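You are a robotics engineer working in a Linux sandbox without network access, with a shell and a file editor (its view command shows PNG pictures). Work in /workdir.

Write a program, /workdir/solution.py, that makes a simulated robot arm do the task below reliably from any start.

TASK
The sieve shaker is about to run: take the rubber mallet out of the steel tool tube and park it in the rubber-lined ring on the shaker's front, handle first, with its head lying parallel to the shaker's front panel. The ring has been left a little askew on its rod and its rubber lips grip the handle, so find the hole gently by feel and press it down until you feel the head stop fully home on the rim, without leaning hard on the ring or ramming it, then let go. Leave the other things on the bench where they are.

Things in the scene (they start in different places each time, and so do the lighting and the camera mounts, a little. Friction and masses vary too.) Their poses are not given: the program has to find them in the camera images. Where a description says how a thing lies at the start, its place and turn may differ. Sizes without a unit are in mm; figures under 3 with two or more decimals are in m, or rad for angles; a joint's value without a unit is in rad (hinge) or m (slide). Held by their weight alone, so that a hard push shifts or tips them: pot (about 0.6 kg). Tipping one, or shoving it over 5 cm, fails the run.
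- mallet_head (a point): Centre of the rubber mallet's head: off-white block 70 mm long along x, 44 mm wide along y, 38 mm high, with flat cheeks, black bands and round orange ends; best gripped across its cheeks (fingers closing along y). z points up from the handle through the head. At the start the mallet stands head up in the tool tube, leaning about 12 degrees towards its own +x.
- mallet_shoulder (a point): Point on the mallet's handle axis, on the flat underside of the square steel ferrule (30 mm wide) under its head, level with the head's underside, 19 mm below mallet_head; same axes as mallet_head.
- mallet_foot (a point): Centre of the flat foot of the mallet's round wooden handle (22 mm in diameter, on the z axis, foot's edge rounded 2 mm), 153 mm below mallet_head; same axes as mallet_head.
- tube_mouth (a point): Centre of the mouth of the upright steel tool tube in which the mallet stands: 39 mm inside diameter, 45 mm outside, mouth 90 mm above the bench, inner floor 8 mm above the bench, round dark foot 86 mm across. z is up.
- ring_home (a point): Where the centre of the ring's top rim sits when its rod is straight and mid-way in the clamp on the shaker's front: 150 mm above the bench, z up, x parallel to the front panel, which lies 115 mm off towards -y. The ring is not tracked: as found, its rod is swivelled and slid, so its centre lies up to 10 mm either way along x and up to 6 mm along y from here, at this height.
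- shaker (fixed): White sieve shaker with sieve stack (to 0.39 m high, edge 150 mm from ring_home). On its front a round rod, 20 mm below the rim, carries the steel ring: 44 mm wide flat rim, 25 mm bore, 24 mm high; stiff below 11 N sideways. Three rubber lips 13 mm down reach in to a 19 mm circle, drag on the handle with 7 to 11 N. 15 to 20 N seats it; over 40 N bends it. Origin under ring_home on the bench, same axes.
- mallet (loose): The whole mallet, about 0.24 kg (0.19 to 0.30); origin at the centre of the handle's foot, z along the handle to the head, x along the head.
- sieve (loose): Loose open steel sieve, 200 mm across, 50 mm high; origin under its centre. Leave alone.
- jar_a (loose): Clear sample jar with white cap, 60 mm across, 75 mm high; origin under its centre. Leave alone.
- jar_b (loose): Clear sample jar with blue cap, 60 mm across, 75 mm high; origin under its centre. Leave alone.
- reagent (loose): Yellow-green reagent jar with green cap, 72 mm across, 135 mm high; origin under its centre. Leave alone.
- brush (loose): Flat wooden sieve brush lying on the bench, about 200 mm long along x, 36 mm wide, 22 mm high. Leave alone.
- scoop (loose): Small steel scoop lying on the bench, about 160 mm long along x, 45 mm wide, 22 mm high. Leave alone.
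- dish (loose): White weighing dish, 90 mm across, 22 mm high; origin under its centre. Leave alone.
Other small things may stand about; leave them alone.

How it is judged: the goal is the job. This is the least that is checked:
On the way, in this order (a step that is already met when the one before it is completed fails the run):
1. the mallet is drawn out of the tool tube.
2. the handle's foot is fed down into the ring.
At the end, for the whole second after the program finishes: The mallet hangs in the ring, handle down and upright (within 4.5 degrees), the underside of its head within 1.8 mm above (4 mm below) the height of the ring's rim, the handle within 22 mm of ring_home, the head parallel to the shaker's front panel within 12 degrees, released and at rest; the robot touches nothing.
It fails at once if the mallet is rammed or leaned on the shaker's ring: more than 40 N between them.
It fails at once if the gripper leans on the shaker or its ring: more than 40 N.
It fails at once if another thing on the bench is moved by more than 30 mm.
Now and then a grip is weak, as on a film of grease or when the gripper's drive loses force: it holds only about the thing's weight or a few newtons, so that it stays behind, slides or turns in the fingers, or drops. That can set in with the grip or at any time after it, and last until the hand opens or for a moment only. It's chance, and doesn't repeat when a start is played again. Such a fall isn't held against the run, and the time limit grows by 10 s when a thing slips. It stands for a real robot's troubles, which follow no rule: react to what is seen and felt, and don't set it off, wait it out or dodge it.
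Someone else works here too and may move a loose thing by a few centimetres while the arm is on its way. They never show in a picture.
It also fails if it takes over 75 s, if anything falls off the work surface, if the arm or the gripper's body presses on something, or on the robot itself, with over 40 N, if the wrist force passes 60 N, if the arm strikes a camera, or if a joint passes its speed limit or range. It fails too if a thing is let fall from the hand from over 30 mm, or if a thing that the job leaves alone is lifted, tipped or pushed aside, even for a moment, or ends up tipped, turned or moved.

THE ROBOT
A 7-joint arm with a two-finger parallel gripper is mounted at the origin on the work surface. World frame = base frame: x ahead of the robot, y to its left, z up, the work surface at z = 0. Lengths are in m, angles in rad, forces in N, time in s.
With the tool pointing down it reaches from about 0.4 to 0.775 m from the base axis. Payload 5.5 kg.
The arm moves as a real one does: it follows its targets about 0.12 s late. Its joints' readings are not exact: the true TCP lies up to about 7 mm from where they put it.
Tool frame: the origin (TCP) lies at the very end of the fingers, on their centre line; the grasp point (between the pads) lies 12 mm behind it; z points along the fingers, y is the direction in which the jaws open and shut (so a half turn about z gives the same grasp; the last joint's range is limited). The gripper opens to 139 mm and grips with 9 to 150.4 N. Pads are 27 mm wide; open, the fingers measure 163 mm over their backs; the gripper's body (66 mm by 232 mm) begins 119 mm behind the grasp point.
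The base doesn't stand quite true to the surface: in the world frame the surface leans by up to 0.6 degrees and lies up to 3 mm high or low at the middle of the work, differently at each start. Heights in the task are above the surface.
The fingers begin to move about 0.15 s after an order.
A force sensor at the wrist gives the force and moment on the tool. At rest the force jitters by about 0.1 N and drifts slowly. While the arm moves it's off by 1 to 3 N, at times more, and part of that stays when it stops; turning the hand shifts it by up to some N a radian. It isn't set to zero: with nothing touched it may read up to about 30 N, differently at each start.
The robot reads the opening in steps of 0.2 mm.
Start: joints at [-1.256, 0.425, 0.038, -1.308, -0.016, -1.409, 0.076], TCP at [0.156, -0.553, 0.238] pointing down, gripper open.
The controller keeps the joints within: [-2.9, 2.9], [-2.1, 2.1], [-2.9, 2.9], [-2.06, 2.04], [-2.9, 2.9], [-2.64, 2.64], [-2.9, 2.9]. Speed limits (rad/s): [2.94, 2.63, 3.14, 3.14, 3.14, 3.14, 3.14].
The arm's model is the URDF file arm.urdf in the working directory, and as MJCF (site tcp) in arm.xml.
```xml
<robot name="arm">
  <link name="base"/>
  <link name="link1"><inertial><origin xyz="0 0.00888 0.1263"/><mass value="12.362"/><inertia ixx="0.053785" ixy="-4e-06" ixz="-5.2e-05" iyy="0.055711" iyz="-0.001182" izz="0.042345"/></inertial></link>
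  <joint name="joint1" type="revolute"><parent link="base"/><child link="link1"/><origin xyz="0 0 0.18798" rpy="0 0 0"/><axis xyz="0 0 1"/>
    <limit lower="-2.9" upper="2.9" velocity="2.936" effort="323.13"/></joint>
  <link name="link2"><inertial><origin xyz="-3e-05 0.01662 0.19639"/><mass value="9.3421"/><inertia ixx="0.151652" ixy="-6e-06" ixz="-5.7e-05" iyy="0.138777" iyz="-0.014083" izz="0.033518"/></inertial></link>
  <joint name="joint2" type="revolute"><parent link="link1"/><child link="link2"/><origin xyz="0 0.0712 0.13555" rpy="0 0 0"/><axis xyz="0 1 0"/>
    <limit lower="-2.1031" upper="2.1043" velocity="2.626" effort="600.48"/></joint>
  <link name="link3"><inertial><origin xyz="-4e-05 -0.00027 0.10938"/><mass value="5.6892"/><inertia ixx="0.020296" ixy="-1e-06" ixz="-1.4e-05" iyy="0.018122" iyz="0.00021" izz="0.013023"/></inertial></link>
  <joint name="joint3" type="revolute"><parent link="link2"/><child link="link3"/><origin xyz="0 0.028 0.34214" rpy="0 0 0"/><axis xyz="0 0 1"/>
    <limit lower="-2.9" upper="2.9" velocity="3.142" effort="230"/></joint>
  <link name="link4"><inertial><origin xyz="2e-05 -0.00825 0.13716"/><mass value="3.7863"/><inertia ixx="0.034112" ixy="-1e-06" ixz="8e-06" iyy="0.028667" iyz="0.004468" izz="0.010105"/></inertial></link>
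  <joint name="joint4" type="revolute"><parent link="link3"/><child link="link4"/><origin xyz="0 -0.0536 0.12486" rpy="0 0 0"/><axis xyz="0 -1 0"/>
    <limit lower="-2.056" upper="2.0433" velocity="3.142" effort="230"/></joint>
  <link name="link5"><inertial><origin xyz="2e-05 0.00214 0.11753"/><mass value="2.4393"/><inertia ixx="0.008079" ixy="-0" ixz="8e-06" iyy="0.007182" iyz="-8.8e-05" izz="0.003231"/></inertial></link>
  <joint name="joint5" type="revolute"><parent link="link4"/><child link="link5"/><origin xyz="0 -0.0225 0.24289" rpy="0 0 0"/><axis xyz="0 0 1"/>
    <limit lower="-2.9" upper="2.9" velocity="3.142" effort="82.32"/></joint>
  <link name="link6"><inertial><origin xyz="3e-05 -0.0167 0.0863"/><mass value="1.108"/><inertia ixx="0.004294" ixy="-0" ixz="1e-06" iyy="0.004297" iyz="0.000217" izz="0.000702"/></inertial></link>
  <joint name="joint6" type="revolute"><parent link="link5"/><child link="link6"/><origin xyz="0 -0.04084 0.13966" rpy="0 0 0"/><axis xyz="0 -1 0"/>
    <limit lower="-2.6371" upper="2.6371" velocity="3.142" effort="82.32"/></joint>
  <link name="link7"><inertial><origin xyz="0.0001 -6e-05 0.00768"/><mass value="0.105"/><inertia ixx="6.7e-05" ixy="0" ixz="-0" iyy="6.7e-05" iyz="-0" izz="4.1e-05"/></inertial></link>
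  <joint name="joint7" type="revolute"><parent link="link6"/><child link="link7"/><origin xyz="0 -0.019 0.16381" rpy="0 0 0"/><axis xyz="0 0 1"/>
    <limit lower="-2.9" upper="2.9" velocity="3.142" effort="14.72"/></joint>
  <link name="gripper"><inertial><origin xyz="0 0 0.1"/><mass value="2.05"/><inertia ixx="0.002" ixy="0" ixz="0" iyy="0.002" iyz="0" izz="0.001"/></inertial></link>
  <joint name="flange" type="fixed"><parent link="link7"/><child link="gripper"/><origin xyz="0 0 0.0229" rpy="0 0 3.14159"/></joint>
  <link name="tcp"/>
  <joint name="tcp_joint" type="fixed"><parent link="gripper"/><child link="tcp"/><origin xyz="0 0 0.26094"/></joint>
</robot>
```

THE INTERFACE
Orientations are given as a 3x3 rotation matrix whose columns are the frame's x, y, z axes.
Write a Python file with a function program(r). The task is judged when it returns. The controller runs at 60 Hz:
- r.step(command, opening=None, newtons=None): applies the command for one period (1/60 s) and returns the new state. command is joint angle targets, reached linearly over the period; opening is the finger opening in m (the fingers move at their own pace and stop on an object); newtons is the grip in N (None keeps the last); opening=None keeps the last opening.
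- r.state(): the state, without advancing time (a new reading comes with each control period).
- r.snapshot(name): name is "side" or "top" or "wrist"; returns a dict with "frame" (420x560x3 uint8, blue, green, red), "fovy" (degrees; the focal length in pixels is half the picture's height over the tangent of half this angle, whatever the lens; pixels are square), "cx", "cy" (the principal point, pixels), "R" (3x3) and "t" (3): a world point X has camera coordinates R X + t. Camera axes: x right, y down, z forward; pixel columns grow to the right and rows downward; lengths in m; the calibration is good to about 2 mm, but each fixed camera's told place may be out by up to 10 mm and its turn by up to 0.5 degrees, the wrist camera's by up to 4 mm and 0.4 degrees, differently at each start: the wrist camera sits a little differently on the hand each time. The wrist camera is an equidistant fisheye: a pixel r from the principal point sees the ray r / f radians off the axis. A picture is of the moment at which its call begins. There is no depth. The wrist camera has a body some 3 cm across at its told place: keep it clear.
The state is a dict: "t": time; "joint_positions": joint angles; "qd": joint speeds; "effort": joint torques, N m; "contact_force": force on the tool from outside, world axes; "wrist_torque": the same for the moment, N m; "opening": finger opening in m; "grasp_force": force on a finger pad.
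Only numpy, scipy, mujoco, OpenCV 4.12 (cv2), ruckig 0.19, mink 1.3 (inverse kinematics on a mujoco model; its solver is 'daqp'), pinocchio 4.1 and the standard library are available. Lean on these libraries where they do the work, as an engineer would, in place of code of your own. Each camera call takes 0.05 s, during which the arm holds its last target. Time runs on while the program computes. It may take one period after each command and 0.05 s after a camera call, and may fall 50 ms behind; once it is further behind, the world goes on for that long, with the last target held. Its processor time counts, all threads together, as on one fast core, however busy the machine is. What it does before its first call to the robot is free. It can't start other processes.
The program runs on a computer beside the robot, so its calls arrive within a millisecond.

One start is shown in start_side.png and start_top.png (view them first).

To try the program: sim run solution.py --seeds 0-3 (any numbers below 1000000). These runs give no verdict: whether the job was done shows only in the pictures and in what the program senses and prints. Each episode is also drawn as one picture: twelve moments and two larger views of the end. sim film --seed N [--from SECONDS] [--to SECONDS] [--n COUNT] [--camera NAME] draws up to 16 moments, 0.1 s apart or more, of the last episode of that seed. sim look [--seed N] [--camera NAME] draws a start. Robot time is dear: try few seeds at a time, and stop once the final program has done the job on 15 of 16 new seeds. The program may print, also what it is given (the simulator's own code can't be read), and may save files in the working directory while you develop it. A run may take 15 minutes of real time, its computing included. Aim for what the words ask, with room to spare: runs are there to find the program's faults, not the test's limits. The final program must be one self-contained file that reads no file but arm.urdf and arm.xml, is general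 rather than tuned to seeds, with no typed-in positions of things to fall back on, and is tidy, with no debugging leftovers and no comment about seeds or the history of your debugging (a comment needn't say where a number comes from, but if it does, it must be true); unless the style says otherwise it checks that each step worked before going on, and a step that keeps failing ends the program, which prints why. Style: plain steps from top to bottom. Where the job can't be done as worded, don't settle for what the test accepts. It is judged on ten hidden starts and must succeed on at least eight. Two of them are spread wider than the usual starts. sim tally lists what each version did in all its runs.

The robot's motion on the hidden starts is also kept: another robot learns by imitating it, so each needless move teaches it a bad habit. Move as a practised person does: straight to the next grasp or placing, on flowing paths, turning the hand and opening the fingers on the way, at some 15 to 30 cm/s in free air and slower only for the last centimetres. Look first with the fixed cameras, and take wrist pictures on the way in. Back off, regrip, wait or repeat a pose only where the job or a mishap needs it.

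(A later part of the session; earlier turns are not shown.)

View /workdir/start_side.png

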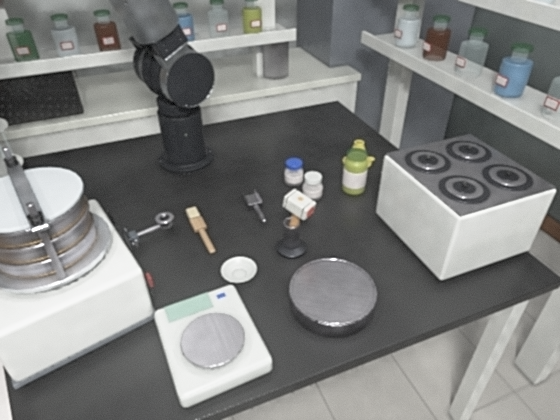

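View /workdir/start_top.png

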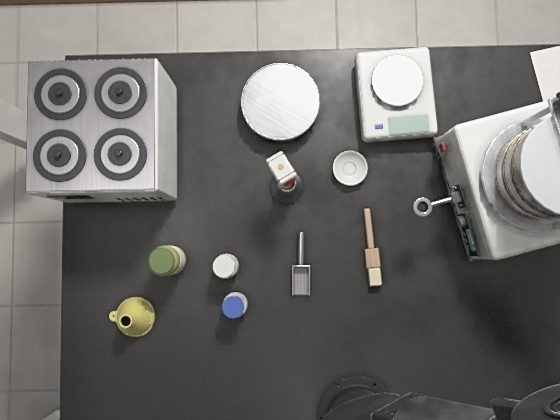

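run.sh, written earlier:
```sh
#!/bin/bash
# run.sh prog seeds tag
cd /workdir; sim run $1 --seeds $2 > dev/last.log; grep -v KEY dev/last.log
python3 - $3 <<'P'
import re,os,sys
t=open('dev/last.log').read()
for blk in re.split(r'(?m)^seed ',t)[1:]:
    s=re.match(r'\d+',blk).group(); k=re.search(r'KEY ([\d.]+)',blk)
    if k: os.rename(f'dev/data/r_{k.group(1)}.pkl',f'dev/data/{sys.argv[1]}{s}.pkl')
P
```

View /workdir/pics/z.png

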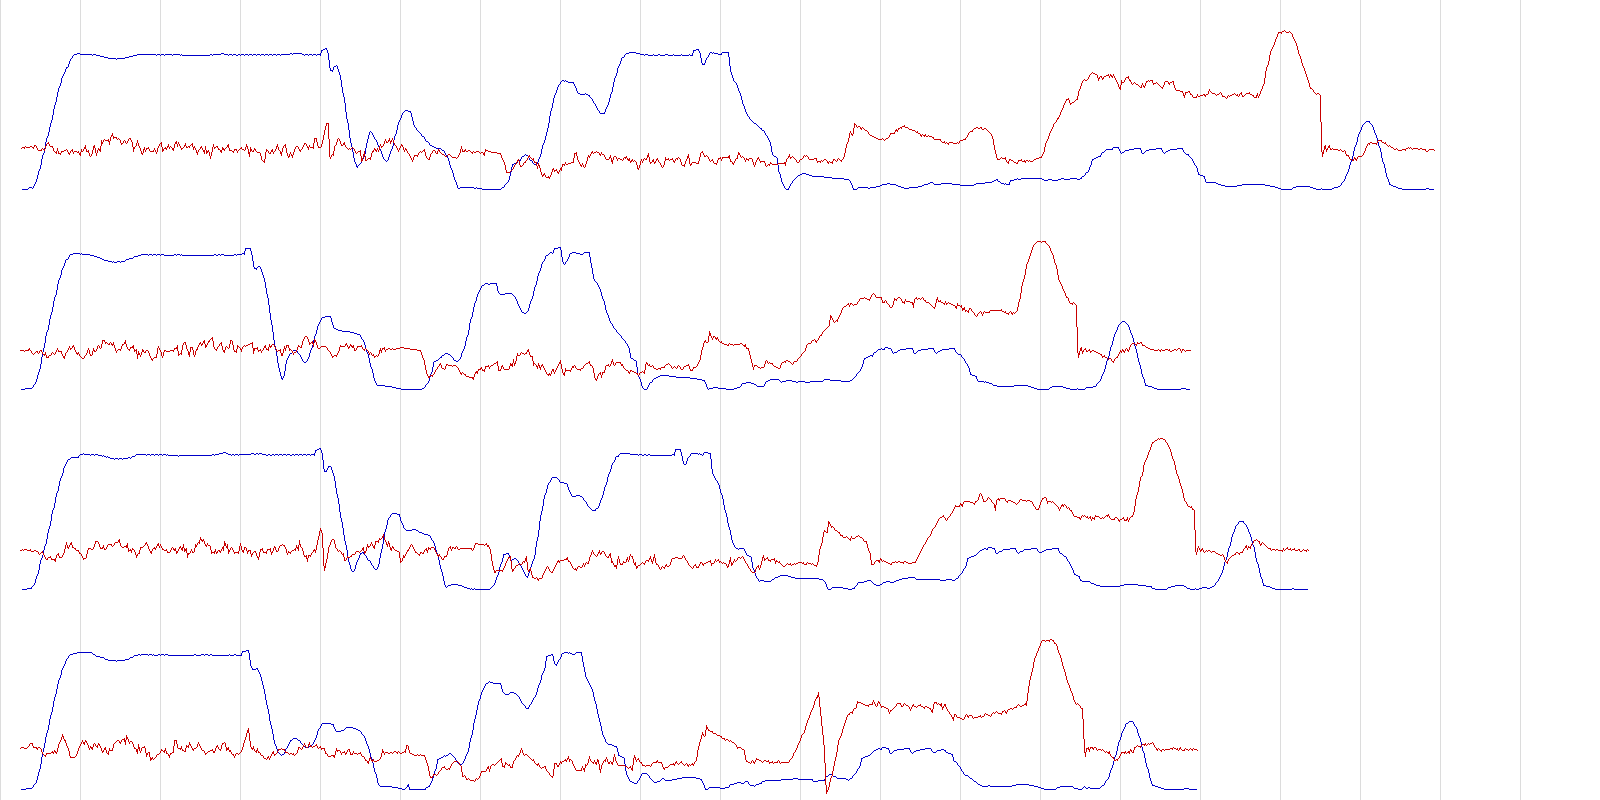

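```bash
cd /workdir && echo '{}' > dev/inject.json && cat solution.py && cat dev/run.sh
```

```text
"""Take the mallet out of the tool tube and park it in the ring on the sieve shaker.

The job's steps are in park_mallet, at the end. Poses are 4x4 matrices. The mallet's frame sits
at the centre of its head. The hand's frame sits at the TCP with z pointing back up the fingers
and x towards the wrist camera, so a square grasp gives it the mallet's axes.
"""
from collections import deque
from itertools import product

import cv2
import mink
import mujoco
import numpy as np
import ruckig
from scipy.optimize import least_squares
from scipy.spatial.transform import Rotation

# The robot
DT = 1 / 60
FINGER_DELAY = 0.15
TCP_TO_HAND = np.diag([1.0, -1.0, -1.0, 1.0])
SENSOR_ABOVE_TCP, WRIST_ABOVE_TCP = 0.284, 0.4477
SHOULDER = np.array([0.0, 0.0, 0.3235])
WRIST_REACH = 0.83               # shoulder to wrist, with the elbow still a little bent
FINGER_ROW, BODY_ROW = 222, 270  # wrist picture rows from which the gripper hides things

# The mallet
HEAD_WIDTH, HEAD_HALF_HEIGHT, FOOT_BELOW_HEAD = 0.044, 0.019, 0.153
HANDLE_RADIUS, FOOT_ROUNDING = 0.011, 0.002
LEAN, HEAD_HEIGHT_IN_TUBE = np.radians(11.8), 0.1595

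# The shaker
RIM_HEIGHT, RIM_RADIUS, BORE_RADIUS, LIPS_DEPTH = 0.150, 0.022, 0.0125, 0.013
ROD_BEND = np.radians(1.3)       # how far the ring tips forward under the seating load
CLAMP_POST = (-0.13, -0.25, 0)   # the sieve clamp's nearer post, from the ring in the shaker's axes

# The handling
FAST, NEAR = 0.27, 0.12          # m/s in free air and close to things
APPROACH_OPENING, GRIP_DEPTH = 0.1, 0.012
GRIP_FORCE, FULL_GRIP_FORCE = 100.0, 150.0
TOUCH_FORCE, SEAT_FORCE = 4.5, 15.5
SLIDE_LIMIT = 0.004              # how far the head may slide in the fingers before a new grip
CARRY_HEIGHT = RIM_HEIGHT + 0.025 + FOOT_BELOW_HEAD
TRIES = 4


class Failure(Exception):
    """The job cannot go on."""


class Dropped(Failure):
    """The fingers have lost the mallet."""


class Missed(Failure):
    """The foot has not gone into the ring."""


# ---------------------------------------------------------------- geometry

def pose(xyz=(0, 0, 0), yaw=0.0, pitch=0.0, roll=0.0):
    T = np.eye(4)
    T[:3, :3] = Rotation.from_euler("ZYX", [yaw, pitch, roll]).as_matrix()
    T[:3, 3] = xyz
    return T


def coordinates(T):
    """x, y, z, yaw, pitch, roll of a pose."""
    return np.r_[T[:3, 3], Rotation.from_matrix(T[:3, :3]).as_euler("ZYX")]


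def apply(T, points):
    return np.asarray(points) @ T[:3, :3].T + T[:3, 3]


def nudged(T, steps):
    """T shifted by steps[..., :3] and turned in place by the rotation vector steps[..., 3:]."""
    out = np.tile(T, steps.shape[:-1] + (1, 1))
    out[..., :3, :3] = Rotation.from_rotvec(steps[..., 3:]).as_matrix() @ T[:3, :3]
    out[..., :3, 3] += steps[..., :3]
    return out


def shifted(T, offset):
    return nudged(T, np.r_[offset, 0.0, 0.0, 0.0])


def variations(T, x=(0,), y=(0,), z=(0,), turn_y=(0,), turn_z=(0,)):
    """T nudged by every combination of the given shifts and turns."""
    return nudged(T, np.stack(np.meshgrid(x, y, z, [0.0], turn_y, turn_z), -1).reshape(-1, 6))


def unit(v):
    return v / (np.linalg.norm(v, axis=-1, keepdims=True) + 1e-12)


def circle(count):
    angles = np.arange(count) * 2 * np.pi / count
    return np.c_[np.cos(angles), np.sin(angles), np.zeros(count)]


def span(reach, step):
    count = round(reach / step)
    return np.arange(-count, count + 1) * step


def level_grid(xs, ys, height):
    return np.stack(np.meshgrid(xs, ys, [height], indexing="ij"), -1)[:, :, 0]


# ---------------------------------------------------------------- pictures

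TAN, RED, GREY = np.array([[-1, 0, 1], [0, -1, 1], [1 / 3, 1 / 3, 1 / 3]])  # blue, green, red mixes
PLAN_STEP = 0.002
BENCH_XS, BENCH_YS = np.arange(0.25, 0.85, PLAN_STEP), np.arange(-0.45, 0.55, PLAN_STEP)


class View:
    """A picture with its calibration."""

    def __init__(self, shot, wrist=False):
        self.image, self.wrist = shot["frame"].astype(np.float32), wrist
        self.focal = len(self.image) / 2 / np.tan(np.radians(shot["fovy"]) / 2)
        self.centre = np.array([shot["cx"], shot["cy"]])
        self.last_row = BODY_ROW if wrist else len(self.image) - 3
        self.to_camera = np.eye(4)
        self.to_camera[:3, :3], self.to_camera[:3, 3] = shot["R"], shot["t"]
        self.eye = np.linalg.inv(self.to_camera)[:3, 3]

    def project(self, points):
        p = apply(self.to_camera, points)
        if self.wrist:
            off_axis = np.hypot(p[..., :1], p[..., 1:2]) + 1e-12
            return p[..., :2] * (np.arctan2(off_axis, p[..., 2:]) / off_axis * self.focal) + self.centre
        return p[..., :2] / p[..., 2:] * self.focal + self.centre

    def shows(self, pixels):
        u, v = pixels[..., 0], pixels[..., 1]
        return (u > 2) & (u < self.image.shape[1] - 3) & (v > 2) & (v < self.last_row)

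    def colours(self, pixels, interpolation=cv2.INTER_LINEAR):
        return cv2.remap(self.image, pixels.astype(np.float32), None, interpolation,
                         borderMode=cv2.BORDER_REPLICATE)

    def plan(self, grid):
        """The picture resampled on a level grid of points, lightly smoothed."""
        return cv2.GaussianBlur(self.colours(self.project(grid)), (0, 0), 0.8)


def around(plan, radius):
    """For each cell of a plan, the values on a circle about that cell."""
    offsets = np.round(circle(16)[:, :2] * radius / PLAN_STEP).astype(int)
    return np.array([np.roll(plan, tuple(offset), (0, 1)) for offset in offsets])


def peaks(grid, score, count):
    score, found = score.copy(), []
    for _ in range(count):
        found.append(grid[np.unravel_index(score.argmax(), score.shape)])
        score[np.linalg.norm(grid - found[-1], axis=-1) < 0.02] = -np.inf
    return found


def subpixel_peak(response, offsets):
    """Place and height of each row's peak; the height is 0 if it lies at the row's end."""
    top = response.argmax(1)
    i, rows = top.clip(1, response.shape[1] - 2), np.arange(len(response))
    a, b, c = response[rows, i - 1], response[rows, i], response[rows, i + 1]
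    fraction = (a - c) / (2 * np.minimum(a - 2 * b + c, -1e-6))
    return offsets[i] + fraction.clip(-1, 1) * (offsets[1] - offsets[0]), b * (top == i)


def fit_circle(view, centre, radius, spokes, edge_strength):
    """Centre of a level circle whose edge is seen along the given directions, or None.

    edge_strength rates the difference in colour between just inside and just outside the edge.
    """
    if len(spokes) < 12:
        return None
    radii = radius + span(0.0055, 0.00025)
    for _ in range(2):
        colours = view.colours(view.project(centre + spokes[:, None] * radii[:, None]), cv2.INTER_CUBIC)
        edge, strength = subpixel_peak(edge_strength(colours[:, :-8] - colours[:, 8:]), radii[4:-4])
        use = strength > 4
        fit = least_squares(lambda p: np.r_[(spokes[use, :2] @ p + radius - edge[use]) / 6e-4, p / 0.004],
                            [0, 0], loss="soft_l1", x_scale=1e-3, max_nfev=10)
        centre = centre + [*fit.x, 0]
    return centre if np.sum(np.abs(fit.fun[:-2]) < 2.5) >= 0.65 * len(spokes) else None


def spokes_past_head(view, mallet, centre, radius):
    """The directions in which a circle below the held mallet's head shows past its outer end."""
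    spokes = circle(72)
    head_row = view.project(apply(mallet, [[0.036, 0, -0.016], [0.036, 0, 0.016]]))[:, 1].min()
    return spokes[view.project(centre + radius * spokes)[:, 1] < min(head_row - 2, FINGER_ROW)]


# ---------------------------------------------------------------- seeing the ring

def spot_ring(view, grid):
    """The grid point that looks most like the centre of a steel rim with a dark bore, or None."""
    grey = view.plan(grid).mean(2)
    rim = around(grey, (RIM_RADIUS + BORE_RADIUS) / 2)
    over_bore = np.sort(rim - around(grey, 0.008), 0)[2]
    over_bench = np.sort(np.abs(rim - around(grey, RIM_RADIUS + 0.005)), 0)[3]
    score = np.minimum(over_bore, 2 * over_bench + 0.3 * over_bore)
    return peaks(grid, score, 1)[0] if score.max() > 12 else None


def panel_direction(view, ring_centre):
    """Yaw of the shaker: the direction along which the edges of its front panel run."""
    yaws = np.radians(span(60, 1))
    strip = level_grid(span(0.13, 0.004), -np.arange(0.07, 0.17, 0.001), 0.0)
    profiles = [view.colours(view.project(apply(pose(ring_centre, yaw), strip))).mean((0, 2)) for yaw in yaws]
    return yaws[np.square(np.diff(profiles)).sum(1).argmax()]


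class Ring:
    """The centre of the ring's rim and the shaker's yaw, as last seen."""

    def __init__(self, top_view):
        self.centre = spot_ring(top_view, level_grid(BENCH_XS, BENCH_YS, RIM_HEIGHT))
        if self.centre is None:
            raise Failure("the ring is not to be seen")
        self.yaw = panel_direction(top_view, self.centre)

    def fit_rim(self, view, guess, spokes):
        centre = fit_circle(view, guess, RIM_RADIUS, spokes, lambda change: np.abs(change @ GREY))
        if centre is not None:
            self.centre = centre
        return centre is not None

    def sight(self, view):
        """Update from a wrist picture of the whole ring. Returns whether it was found."""
        if not view.shows(view.project(self.centre + RIM_RADIUS * circle(8))).all():
            return False
        (x, y, z), window = self.centre, span(0.054, PLAN_STEP)
        guess = spot_ring(view, level_grid(x + window, y + window, z))
        return guess is not None and self.fit_rim(view, guess, circle(40))

    def refine(self, view, mallet):
        """Update from the part of the rim that shows past the head of the held mallet."""
        self.fit_rim(view, self.centre, spokes_past_head(view, mallet, self.centre, RIM_RADIUS))

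    def mallet_over(self, foot_height, aside=(0, 0)):
        """The pose of an upright mallet, parallel to the panel, with its foot over the rim."""
        return pose(self.centre, self.yaw) @ pose([*aside, foot_height + FOOT_BELOW_HEAD])


# ---------------------------------------------------------------- seeing the mallet

def mallet_marks():
    """Outlines of the head's tan dot, orange ends and black bands.

    Columns: point, tangent, face normal, colour mix, whether it is a thin line.
    """
    marks = []
    for c, s, _ in circle(20):
        marks.append(([0.00715 * c, 0.00715 * s, 0.0194], [-s, c, 0], [0, 0, 1], TAN, False))
        for end in (1, -1):
            marks.append(([end * 0.0354, end * 0.016 * c, 0.016 * s], [0, -end * s, c], [end, 0, 0], RED, False))
    for end, y in product((1, -1), np.linspace(-0.014, 0.014, 10)):
        marks.append(([end * 0.025, y, 0.019], [0, 1, 0], [0, 0, 1], -GREY, True))
    return [np.array(column) for column in zip(*marks)]


def mallet_contrasts():
    """Pairs of points on and off the head's coloured patches. Columns: on, off, normal, colour mix."""
    pairs = []
    for c, s, _ in circle(6):
        pairs.append(([0.003 * c, 0.003 * s, 0.019], [0.012 * c, 0.012 * s, 0.019], [0, 0, 1], TAN / 25))
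        for end in (1, -1):
            pairs.append(([end * 0.035, 0.008 * c, 0.006 * s], [end * 0.035, 0.021 * c, 0.026 * s],
                          [end, 0, 0], RED / 40))
    for side, x in product((1, -1), (-0.018, 0, 0.018)):
        pairs.append(([x, side * 0.017, 0.019], [x, side * 0.027, 0.019], [0, 0, 1], GREY / 40))
    return [np.array(column) for column in zip(*pairs)]


MARKS, CONTRASTS = mallet_marks(), mallet_contrasts()


def search_mallet(view, candidates):
    """The candidate pose that looks most like the mallet, and about how many contrasts it meets."""
    on, off, normal, mix = CONTRASTS
    turns, places = candidates[:, :3, :3].transpose(0, 2, 1), candidates[:, None, :3, 3]
    points = on @ turns + places
    on_px, off_px = view.project(points), view.project(off @ turns + places)
    contrast = ((view.colours(on_px) - view.colours(off_px)) * mix).sum(2)
    facing = (unit(view.eye - points) * (normal @ turns)).sum(2) > 0.03
    score = (np.tanh(contrast).clip(-0.3, 1) * (facing & view.shows(on_px) & view.shows(off_px))).sum(1)
    return candidates[score.argmax()], score.max()


def fit_mallet(view, guess, freedom, axes=np.eye(3)):
    """The pose that fits the head's outlines, or None if too few of them are found.

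    freedom holds the shifts and turns from the guess that are to be expected along the axes.
    """
    point, tangent, normal, mix, is_line = MARKS
    basis, x = np.kron(np.eye(2), axes) * freedom, np.zeros(6)
    for reach in (4, 2):
        T = nudged(guess, basis @ x)
        pixels = view.project(apply(T, point))
        along = unit(view.project(apply(T, point + 1e-4 * tangent)) - pixels)
        across, offsets = np.c_[-along[:, 1], along[:, 0]], span(reach + 1, 0.25)
        colours = view.colours(pixels[:, None] + offsets[:, None] * across[:, None], cv2.INTER_CUBIC)
        profile = (colours * mix[:, None]).sum(2)
        before, middle, after = profile[:, :-8], profile[:, 4:-4], profile[:, 8:]
        response = np.where(is_line[:, None], middle - (before + after) / 2, before - after)
        offset, strength = subpixel_peak(response, offsets[4:-4])
        facing = (unit(view.eye - apply(T, point)) * (normal @ T[:3, :3].T)).sum(1) > 0.1
        visible = facing & view.shows(pixels)
        use = visible & (strength > 6)
        seen = (pixels + offset[:, None] * across)[use]

        def misfit(x):
            drawn = view.project(apply(nudged(guess, basis @ x), point[use]))
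            return np.r_[((drawn - seen) * across[use]).sum(1) / 0.5, x]

        fit = least_squares(misfit, x, loss="soft_l1", max_nfev=6)
        x = fit.x
    matches = np.sum(np.abs(fit.fun[:-6]) < 2)
    return nudged(guess, basis @ x) if matches >= max(18, 0.45 * visible.sum()) else None


def spot_standing_mallet(view):
    """Rough pose of the mallet in its tube, from the tan dot on its white head."""
    grid = level_grid(BENCH_XS, BENCH_YS, HEAD_HEIGHT_IN_TUBE + HEAD_HALF_HEIGHT)
    plan = view.plan(grid)
    tan, white = plan @ TAN.astype(np.float32), plan.min(2) / 255
    dotness = (tan - around(tan, 0.015).max(0)) * around(white, 0.015).min(0) ** 2
    below_dot = pose([0, 0, -HEAD_HALF_HEIGHT])
    candidates = [pose(dot, yaw, lean) @ below_dot
                  for dot, yaw, lean in product(peaks(grid, dotness, 6), np.radians(span(90, 6)), (LEAN, -LEAN))]
    mallet, score = search_mallet(view, np.array(candidates))
    if score < 8:
        raise Failure("the mallet is not to be seen")
    return mallet


def aimed_at(mallet, point):
    """The mallet turned about the dot on its head so that its handle runs through the point."""
    dot = apply(mallet, [0, 0, HEAD_HALF_HEIGHT])
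    turn, _ = Rotation.align_vectors([dot - point], [mallet[:3, 2]])
    turned = nudged(mallet, np.r_[0, 0, 0, turn.as_rotvec()])
    return shifted(turned, dot - apply(turned, [0, 0, HEAD_HALF_HEIGHT]))


def tube_pivot(mallet):
    """The point on the tube's axis through which the handle of a leaning mallet runs."""
< truncated lines 353-528 >
....radians(span(24, 8)))
            seen, _ = search_mallet(view, hand @ grid)
            for _ in range(2):
                if seen is not None:
                    seen = fit_mallet(view, seen, [0.005, 0.002, 0.01, 1e-4, 0.15, 0.01], axes)
            if seen is not None:
                self.held, self.feet = to_hand @ seen, []
        elif first:
            self.held = to_hand @ seen
        self.unseen = self.unseen + 1 if seen is None else 0
        if self.unseen > 4:
            raise Failure("the head is not to be seen between the fingers")

    def sight_foot(self, view, hand):
        """Correct the handle's direction by the foot's edge, if that shows past the head."""
        mallet = hand @ self.held
        foot = apply(mallet, [0, 0, FOOT_ROUNDING - FOOT_BELOW_HEAD])
        spokes = spokes_past_head(view, mallet, foot, HANDLE_RADIUS)
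        seen = fit_circle(view, foot, HANDLE_RADIUS, spokes, lambda change: change @ TAN)
        if seen is not None:
            self.feet.append(apply(np.linalg.inv(hand), seen))
            self.held = aimed_at(self.held, np.median(self.feet, 0))


# ---------------------------------------------------------------- from the tube to the ring

def grasp_pose(mallet):
    """Across the cheeks, tilted a little outwards so that the wrist camera sees the foot past the
    head, or back towards the robot as far as the reach demands."""
    lifted = pose([*mallet[:2, 3], CARRY_HEIGHT], coordinates(mallet)[3])
    for tilt in np.radians(np.arange(6, -25, -1)):
        on_head = pose(pitch=tilt) @ pose([0, 0, -GRIP_DEPTH])
        wrists = [apply(T @ on_head, [0, 0, WRIST_ABOVE_TCP]) for T in (mallet, lifted)]
        if np.linalg.norm(wrists - SHOULDER, axis=1).max() < WRIST_REACH:
            return mallet @ on_head
    raise Failure("the mallet is out of reach")


def hover_pose(mallet):
    """Over the head, a little nearer the robot and less tilted than the grasp."""
    x, y, z, yaw, pitch, roll = coordinates(grasp_pose(mallet))
    return pose([x, y, z + 0.09] - 0.02 * unit(np.array([x, y, 0])), yaw, pitch - 0.06, roll)


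def head_for_mallet(arm, mallet, ring):
    """Set off for the mallet in a low arc that keeps clear of the post of the shaker's clamp."""
    start, end = arm.goal, coordinates(hover_pose(mallet))
    post = apply(pose(ring.centre, ring.yaw), CLAMP_POST)[:2]
    way = end[:2] - start[:2]
    share = np.clip((post - start[:2]) @ way / (way @ way), 0.2, 0.5)
    via = start + share * (end - start)
    left = unit(np.array([-way[1], way[0]]))
    via[:2] += left * max(0.14 - (via[:2] - post) @ left, 0)
    arm.opening = APPROACH_OPENING
    arm.go(pose([*via[:2], 0.29], *via[3:]), FAST, until_left=0.56)
    arm.start(hover_pose(mallet), FAST)


def descend_on_mallet(arm, mallet, pivot):
    """Bring the open fingers down round the head, correcting by wrist pictures on the way."""
    for _ in range(TRIES):
        arm.run(until_left=0.55)
        seen = track_standing_mallet(arm.look()[0], mallet, pivot)
        if seen is None:
            arm.run()
            continue
        mallet = seen
        arm.go(hover_pose(mallet), FAST, until_left=0.4)
        arm.go(grasp_pose(mallet), NEAR, until_left=0.62)
        seen = track_standing_mallet(arm.look()[0], mallet, pivot)
        if seen is not None and np.linalg.norm(seen[:3, 3] - mallet[:3, 3]) < 0.012:
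            arm.go(grasp_pose(seen), NEAR)
            return seen
        mallet = mallet if seen is None else seen
        arm.stop()
        arm.go(hover_pose(mallet), NEAR)
    raise Failure("the mallet is not to be seen in the tube")


def draw_out(arm, grip, mallet):
    """Lift the mallet out, bringing it upright over the tube. Returns whether the grip holds."""
    eased = grip.hand_for(shifted(mallet, [0, 0, 0.022]))
    lifted = grip.hand_for(pose([*tube_pivot(mallet)[:2], CARRY_HEIGHT], coordinates(mallet)[3]))
    for goal, speed, until_left in ((eased, 0.07, 0.33), (lifted, 0.2, 0.58)):
        arm.start(goal, speed)
        while arm.time_left() > until_left and not grip.weak():
            arm.step()
            grip.feel()
        if grip.weak():
            return False
        grip.watch(*arm.look())
        if grip.slid() < -SLIDE_LIMIT:
            return False
    return True


def put_back(arm, grip, mallet):
    """Lower the slipping mallet, if it has come up at all, to where it stood in the tube."""
    arm.stop()
    arm.wait(0.15)
    for clearance, speed in ((0.02, NEAR), (0.004, 0.03)):
        grip.watch(*arm.look())
        if grip.mallet()[2, 3] > mallet[2, 3] + clearance + 0.002:
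            arm.tare()
            arm.start(grip.hand_for(shifted(mallet, [0, 0, clearance])), speed)
            while arm.time_left() > 0:
                arm.step()
                grip.feel()
                if arm.wrench()[2] > 6:
                    arm.stop()
                    return


def step_aside(arm, grip, ring):
    """Lift the foot clear of the ring and move to where the wrist camera sees all of the ring."""
    rise = ring.centre[2] + 0.025 - grip.foot()[2]
    arm.stop()
    arm.go(shifted(arm.hand(), [0, 0, rise]), NEAR, until_left=0.15)
    arm.go(grip.hand_for(ring.mallet_over(0.025, aside=(-0.03, 0.06))), NEAR)


def carry_to_ring(arm, grip, ring):
    """Bring the foot down to just over the bore, sighting the ring and the foot on the way."""
    for _ in range(TRIES):
        x, y, z, yaw, pitch, _ = coordinates(grip.hand_for(ring.mallet_over(0.025, aside=(-0.012, 0.015))))
        arm.start(pose([x, y, z], yaw, max(pitch, 0)), FAST)  # tilted back, the hand hides the ring
        sighted = False
        for until_left in (0.85, 0.48):
            grip.run(until_left)
            view, hand = arm.look()
            grip.watch(view, hand)
            grip.sight_foot(view, hand)
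            sighted |= ring.sight(view)
        if sighted:
            break
        step_aside(arm, grip, ring)
    else:
        raise Failure("the wrist camera does not find the ring")
    arm.start(grip.hand_for(ring.mallet_over(0.016)), NEAR)
    grip.run(until_left=0.12)
    view, hand = arm.look()
    grip.watch(view, hand)
    grip.sight_foot(view, hand)
    ring.refine(view, hand @ grip.held)
    arm.start(grip.hand_for(ring.mallet_over(0.016)), NEAR)
    for _ in range(20):
        arm.step([0, 0, -0.025])
    arm.tare()


def fetch_mallet(arm, mallet, ring):
    """Take the mallet out of the tube and carry it over the ring. Returns the grip."""
    pivot = None
    for _ in range(TRIES):
        mallet = descend_on_mallet(arm, mallet, pivot)
        pivot = tube_pivot(mallet)
        try:
            grip = Grip(arm, mallet)
            # The head's height over the bench is known, so it tells how high the rim is.
            ring.centre[2] = grip.mallet()[2, 3] - HEAD_HEIGHT_IN_TUBE + RIM_HEIGHT
            if draw_out(arm, grip, mallet):
                carry_to_ring(arm, grip, ring)
                return grip
            print("The grip is slipping; grasping again.")
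            put_back(arm, grip, mallet)
        except Dropped:
            print("The mallet has slipped out of the fingers; looking for it in the tube.")
            arm.stop()
        arm.open_fingers(APPROACH_OPENING)
        arm.go(hover_pose(mallet), FAST)
    raise Failure("the mallet keeps slipping in the fingers")


# ---------------------------------------------------------------- into the ring

def yielding(force, threshold):
    """Sideways velocity that gives way to a push from the ring beyond the threshold."""
    return unit(force[:2]) * np.clip(0.0012 * (np.linalg.norm(force[:2]) - threshold), 0, 0.008)


def away_from_touch(arm, grip):
    """Bearing from the side of the foot that rests on the rim towards the foot's middle."""
    force, moment = np.split(arm.wrench(periods=12), 2)
    lever = grip.foot() - apply(arm.hand(), [0, 0, SENSOR_ABOVE_TCP])
    about_foot = moment - np.cross(lever, force)
    return np.arctan2(-about_foot[0], about_foot[1])


def search_path(bearing):
    """Sideways velocities, one per period: out along the bearing, round, and so on further out."""
    speed, spacing = 0.012, 0.0027
    for radius in spacing * np.arange(1, 4):
        for _ in range(round(spacing / speed / DT)):
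            yield speed * np.array([np.cos(bearing), np.sin(bearing)])
        for angle in bearing + np.arange(0, 2 * np.pi, speed * DT / radius):
            yield speed * np.array([-np.sin(angle), np.cos(angle)])


def feel_into_bore(arm, grip, ring):
    """Lower the foot into the bore and as far as the lips. Returns whether the grip holds.

    If the foot lands on the rim, the wrist moment tells which side of it is touching: it slides
    the other way under a light load, and circles if that is not enough, until it drops in.
    More load is allowed only further down, where the lips are.
    """
    rim_zone = 0.0075
    touching, search = 0, None
    for period in range(round(15 / DT)):
        force, depth = arm.wrench()[:3], ring.centre[2] - grip.foot()[2]
        if np.linalg.norm(grip.foot()[:2] - ring.centre[:2]) > 0.016:
            break
        if depth > LIPS_DEPTH + 0.005:
            return True
        in_contact, on_rim = force[2] > 2, depth < rim_zone or touching * DT > 1.5
        if in_contact and on_rim and touching == 0:
            arm.stop()
            arm.tare(periods=18, ago=8)
        touching += in_contact
        sideways = yielding(force, 1.5 + 0.7 * force[2] * on_rim)
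        if in_contact and on_rim and touching * DT > 0.24 and not sideways.any():
            search = search or search_path(away_from_touch(arm, grip))
            sideways = next(search, None)
            if sideways is None:
                break
        load = min(TOUCH_FORCE + 2000 * max(depth - rim_zone, 0), SEAT_FORCE)
        descent = 0.002 * (load - force[2]) + 0.014 * np.clip(1 - force[2] / 2, 0, 1)
        velocity = [*sideways, -np.clip(descent, -0.01, 0.022)]
        if period % 15 == 14 and (search or depth > rim_zone):
            grip.watch(*arm.look(velocity))
        else:
            arm.step(velocity)
        if grip.slid() > SLIDE_LIMIT:
            return False
    raise Missed("the foot does not find the bore")


def press_home(arm, grip, ring):
    """Push the handle down until the head stops on the rim. Returns whether the grip holds."""
    speed, drags, leaning = 0.02, [0.0], False
    for period in range(round(10 / DT)):
        force = arm.wrench()[:3]
        gap = grip.mallet()[2, 3] - HEAD_HALF_HEIGHT - ring.centre[2]
        seat_force = np.clip(np.median(drags) + 5, SEAT_FORCE, 19)
        tips_would_hit_rim = gap < 0.025 and grip.held[2, 3] > HEAD_HALF_HEIGHT - 0.002
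        if grip.slid() > SLIDE_LIMIT or tips_would_hit_rim or gap < -0.013:
            return False
        if period * DT > 1.2 and max(drags) == 0:
            raise Missed("the lips do not drag on the handle")
        if force[2] > seat_force and gap < 0.006:
            grip.watch(*arm.look())
            return grip.slid() < SLIDE_LIMIT and arm.wrench()[2] > seat_force - 2
        if force[2] > seat_force + 3 and speed > 0.02:
            arm.stop()
        if gap < 0.02 and not leaning:
            # Lean with the bending rod, so that the head lands flat on the rim.
            arm.start(pose(arm.goal[:3], *arm.goal[3:5], arm.goal[5] - ROD_BEND), 0.02)
            leaning = True
        if force[2] > 4.5:
            drags.append(force[2])
        gliding = force[2] > 4.5 and not grip.weak()
        allowed = np.clip(3.5 * (gap - 0.004), 0.011, 0.08 if gliding else 0.025)
        speed = min(speed + 0.3 * DT, allowed * np.clip((seat_force + 3 - force[2]) / 6, -0.2, 1))
        velocity = [*yielding(force, 1.0) * (gap > 0.005), -speed]
        if period % 12 == 0 and (gap > 0.006 or not gliding):
            grip.watch(*arm.look(velocity))
        else:
            arm.step(velocity)
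    raise Failure("the handle jams in the ring")


def regrip_in_ring(arm, grip, ring):
    """Take the head afresh while the ring carries the mallet, and set it upright again."""
    arm.stop()
    mallet, arm.opening = grip.mallet(), HEAD_WIDTH + 0.014
    arm.wait(0.1)
    # Barely in the ring, the mallet would topple in the time it takes to shift the fingers.
    if ring.centre[2] - grip.foot()[2] > 0.04:
        arm.go(grasp_pose(mallet), NEAR, until_left=0.1)
    grip = Grip(arm, mallet)
    mallet = grip.mallet()
    above_lips = min(mallet[2, 3] - ring.centre[2] + LIPS_DEPTH, FOOT_BELOW_HEAD)
    upright = pose(apply(mallet, [0, 0, -above_lips]) + [0, 0, above_lips], ring.yaw)
    arm.go(grip.hand_for(upright), 0.05)
    return grip


def put_in_ring(arm, grip, ring):
    """Feed the handle into the ring and press the head home. Returns the grip."""
    for _ in range(TRIES + 1):
        try:
            if feel_into_bore(arm, grip, ring) and press_home(arm, grip, ring):
                return grip
            print("The head has slid in the fingers; gripping again.")
            grip = regrip_in_ring(arm, grip, ring)
        except Missed as reason:
            print(f"Looking again: {reason}.")
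            step_aside(arm, grip, ring)
            carry_to_ring(arm, grip, ring)
    raise Failure("the mallet does not go home in the ring")


def let_go(arm, grip):
    """Ease off the load, open the fingers, rise clear, and check that the mallet stays home."""
    for _ in range(20):
        arm.step([0, 0, 0.0008 * (arm.wrench()[2] - 4)])
    seated = grip.mallet()
    arm.open_fingers(0.07)
    arm.go(shifted(arm.hand(), [0, 0, 0.05]), 0.18)
    parked = fit_mallet(arm.look()[0], seated, [0.003, 0.003, 0.005, 0.03, 0.03, 0.1])
    if parked is None or np.linalg.norm(parked[:3, 3] - seated[:3, 3]) > 0.008:
        raise Failure("the mallet has not stayed home in the ring")


# ---------------------------------------------------------------- the job

def park_mallet(robot):
    arm = Arm(robot)

    # 1. Find the ring and the mallet with the top camera.
    top = View(robot.snapshot("top"))
    ring, mallet = Ring(top), spot_standing_mallet(top)

    # 2. Draw the mallet out of the tube and carry it over the ring.
    head_for_mallet(arm, mallet, ring)
    grip = fetch_mallet(arm, mallet, ring)

    # 3. Feed the handle into the ring and press the head home.
    grip = put_in_ring(arm, grip, ring)

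    # 4. Let go and withdraw.
    let_go(arm, grip)


def program(r):
    try:
        park_mallet(r)
        print("The mallet is parked in the ring.")
    except Failure as reason:
        print(f"Stopped: {reason}.")
#!/bin/bash
# run.sh prog seeds tag
cd /workdir; sim run $1 --seeds $2 > dev/last.log; grep -v KEY dev/last.log
python3 - $3 <<'P'
import re,os,sys
t=open('dev/last.log').read()
for blk in re.split(r'(?m)^seed ',t)[1:]:
    s=re.match(r'\d+',blk).group(); k=re.search(r'KEY ([\d.]+)',blk)
    if k: os.rename(f'dev/data/r_{k.group(1)}.pkl',f'dev/data/{sys.argv[1]}{s}.pkl')
P
```

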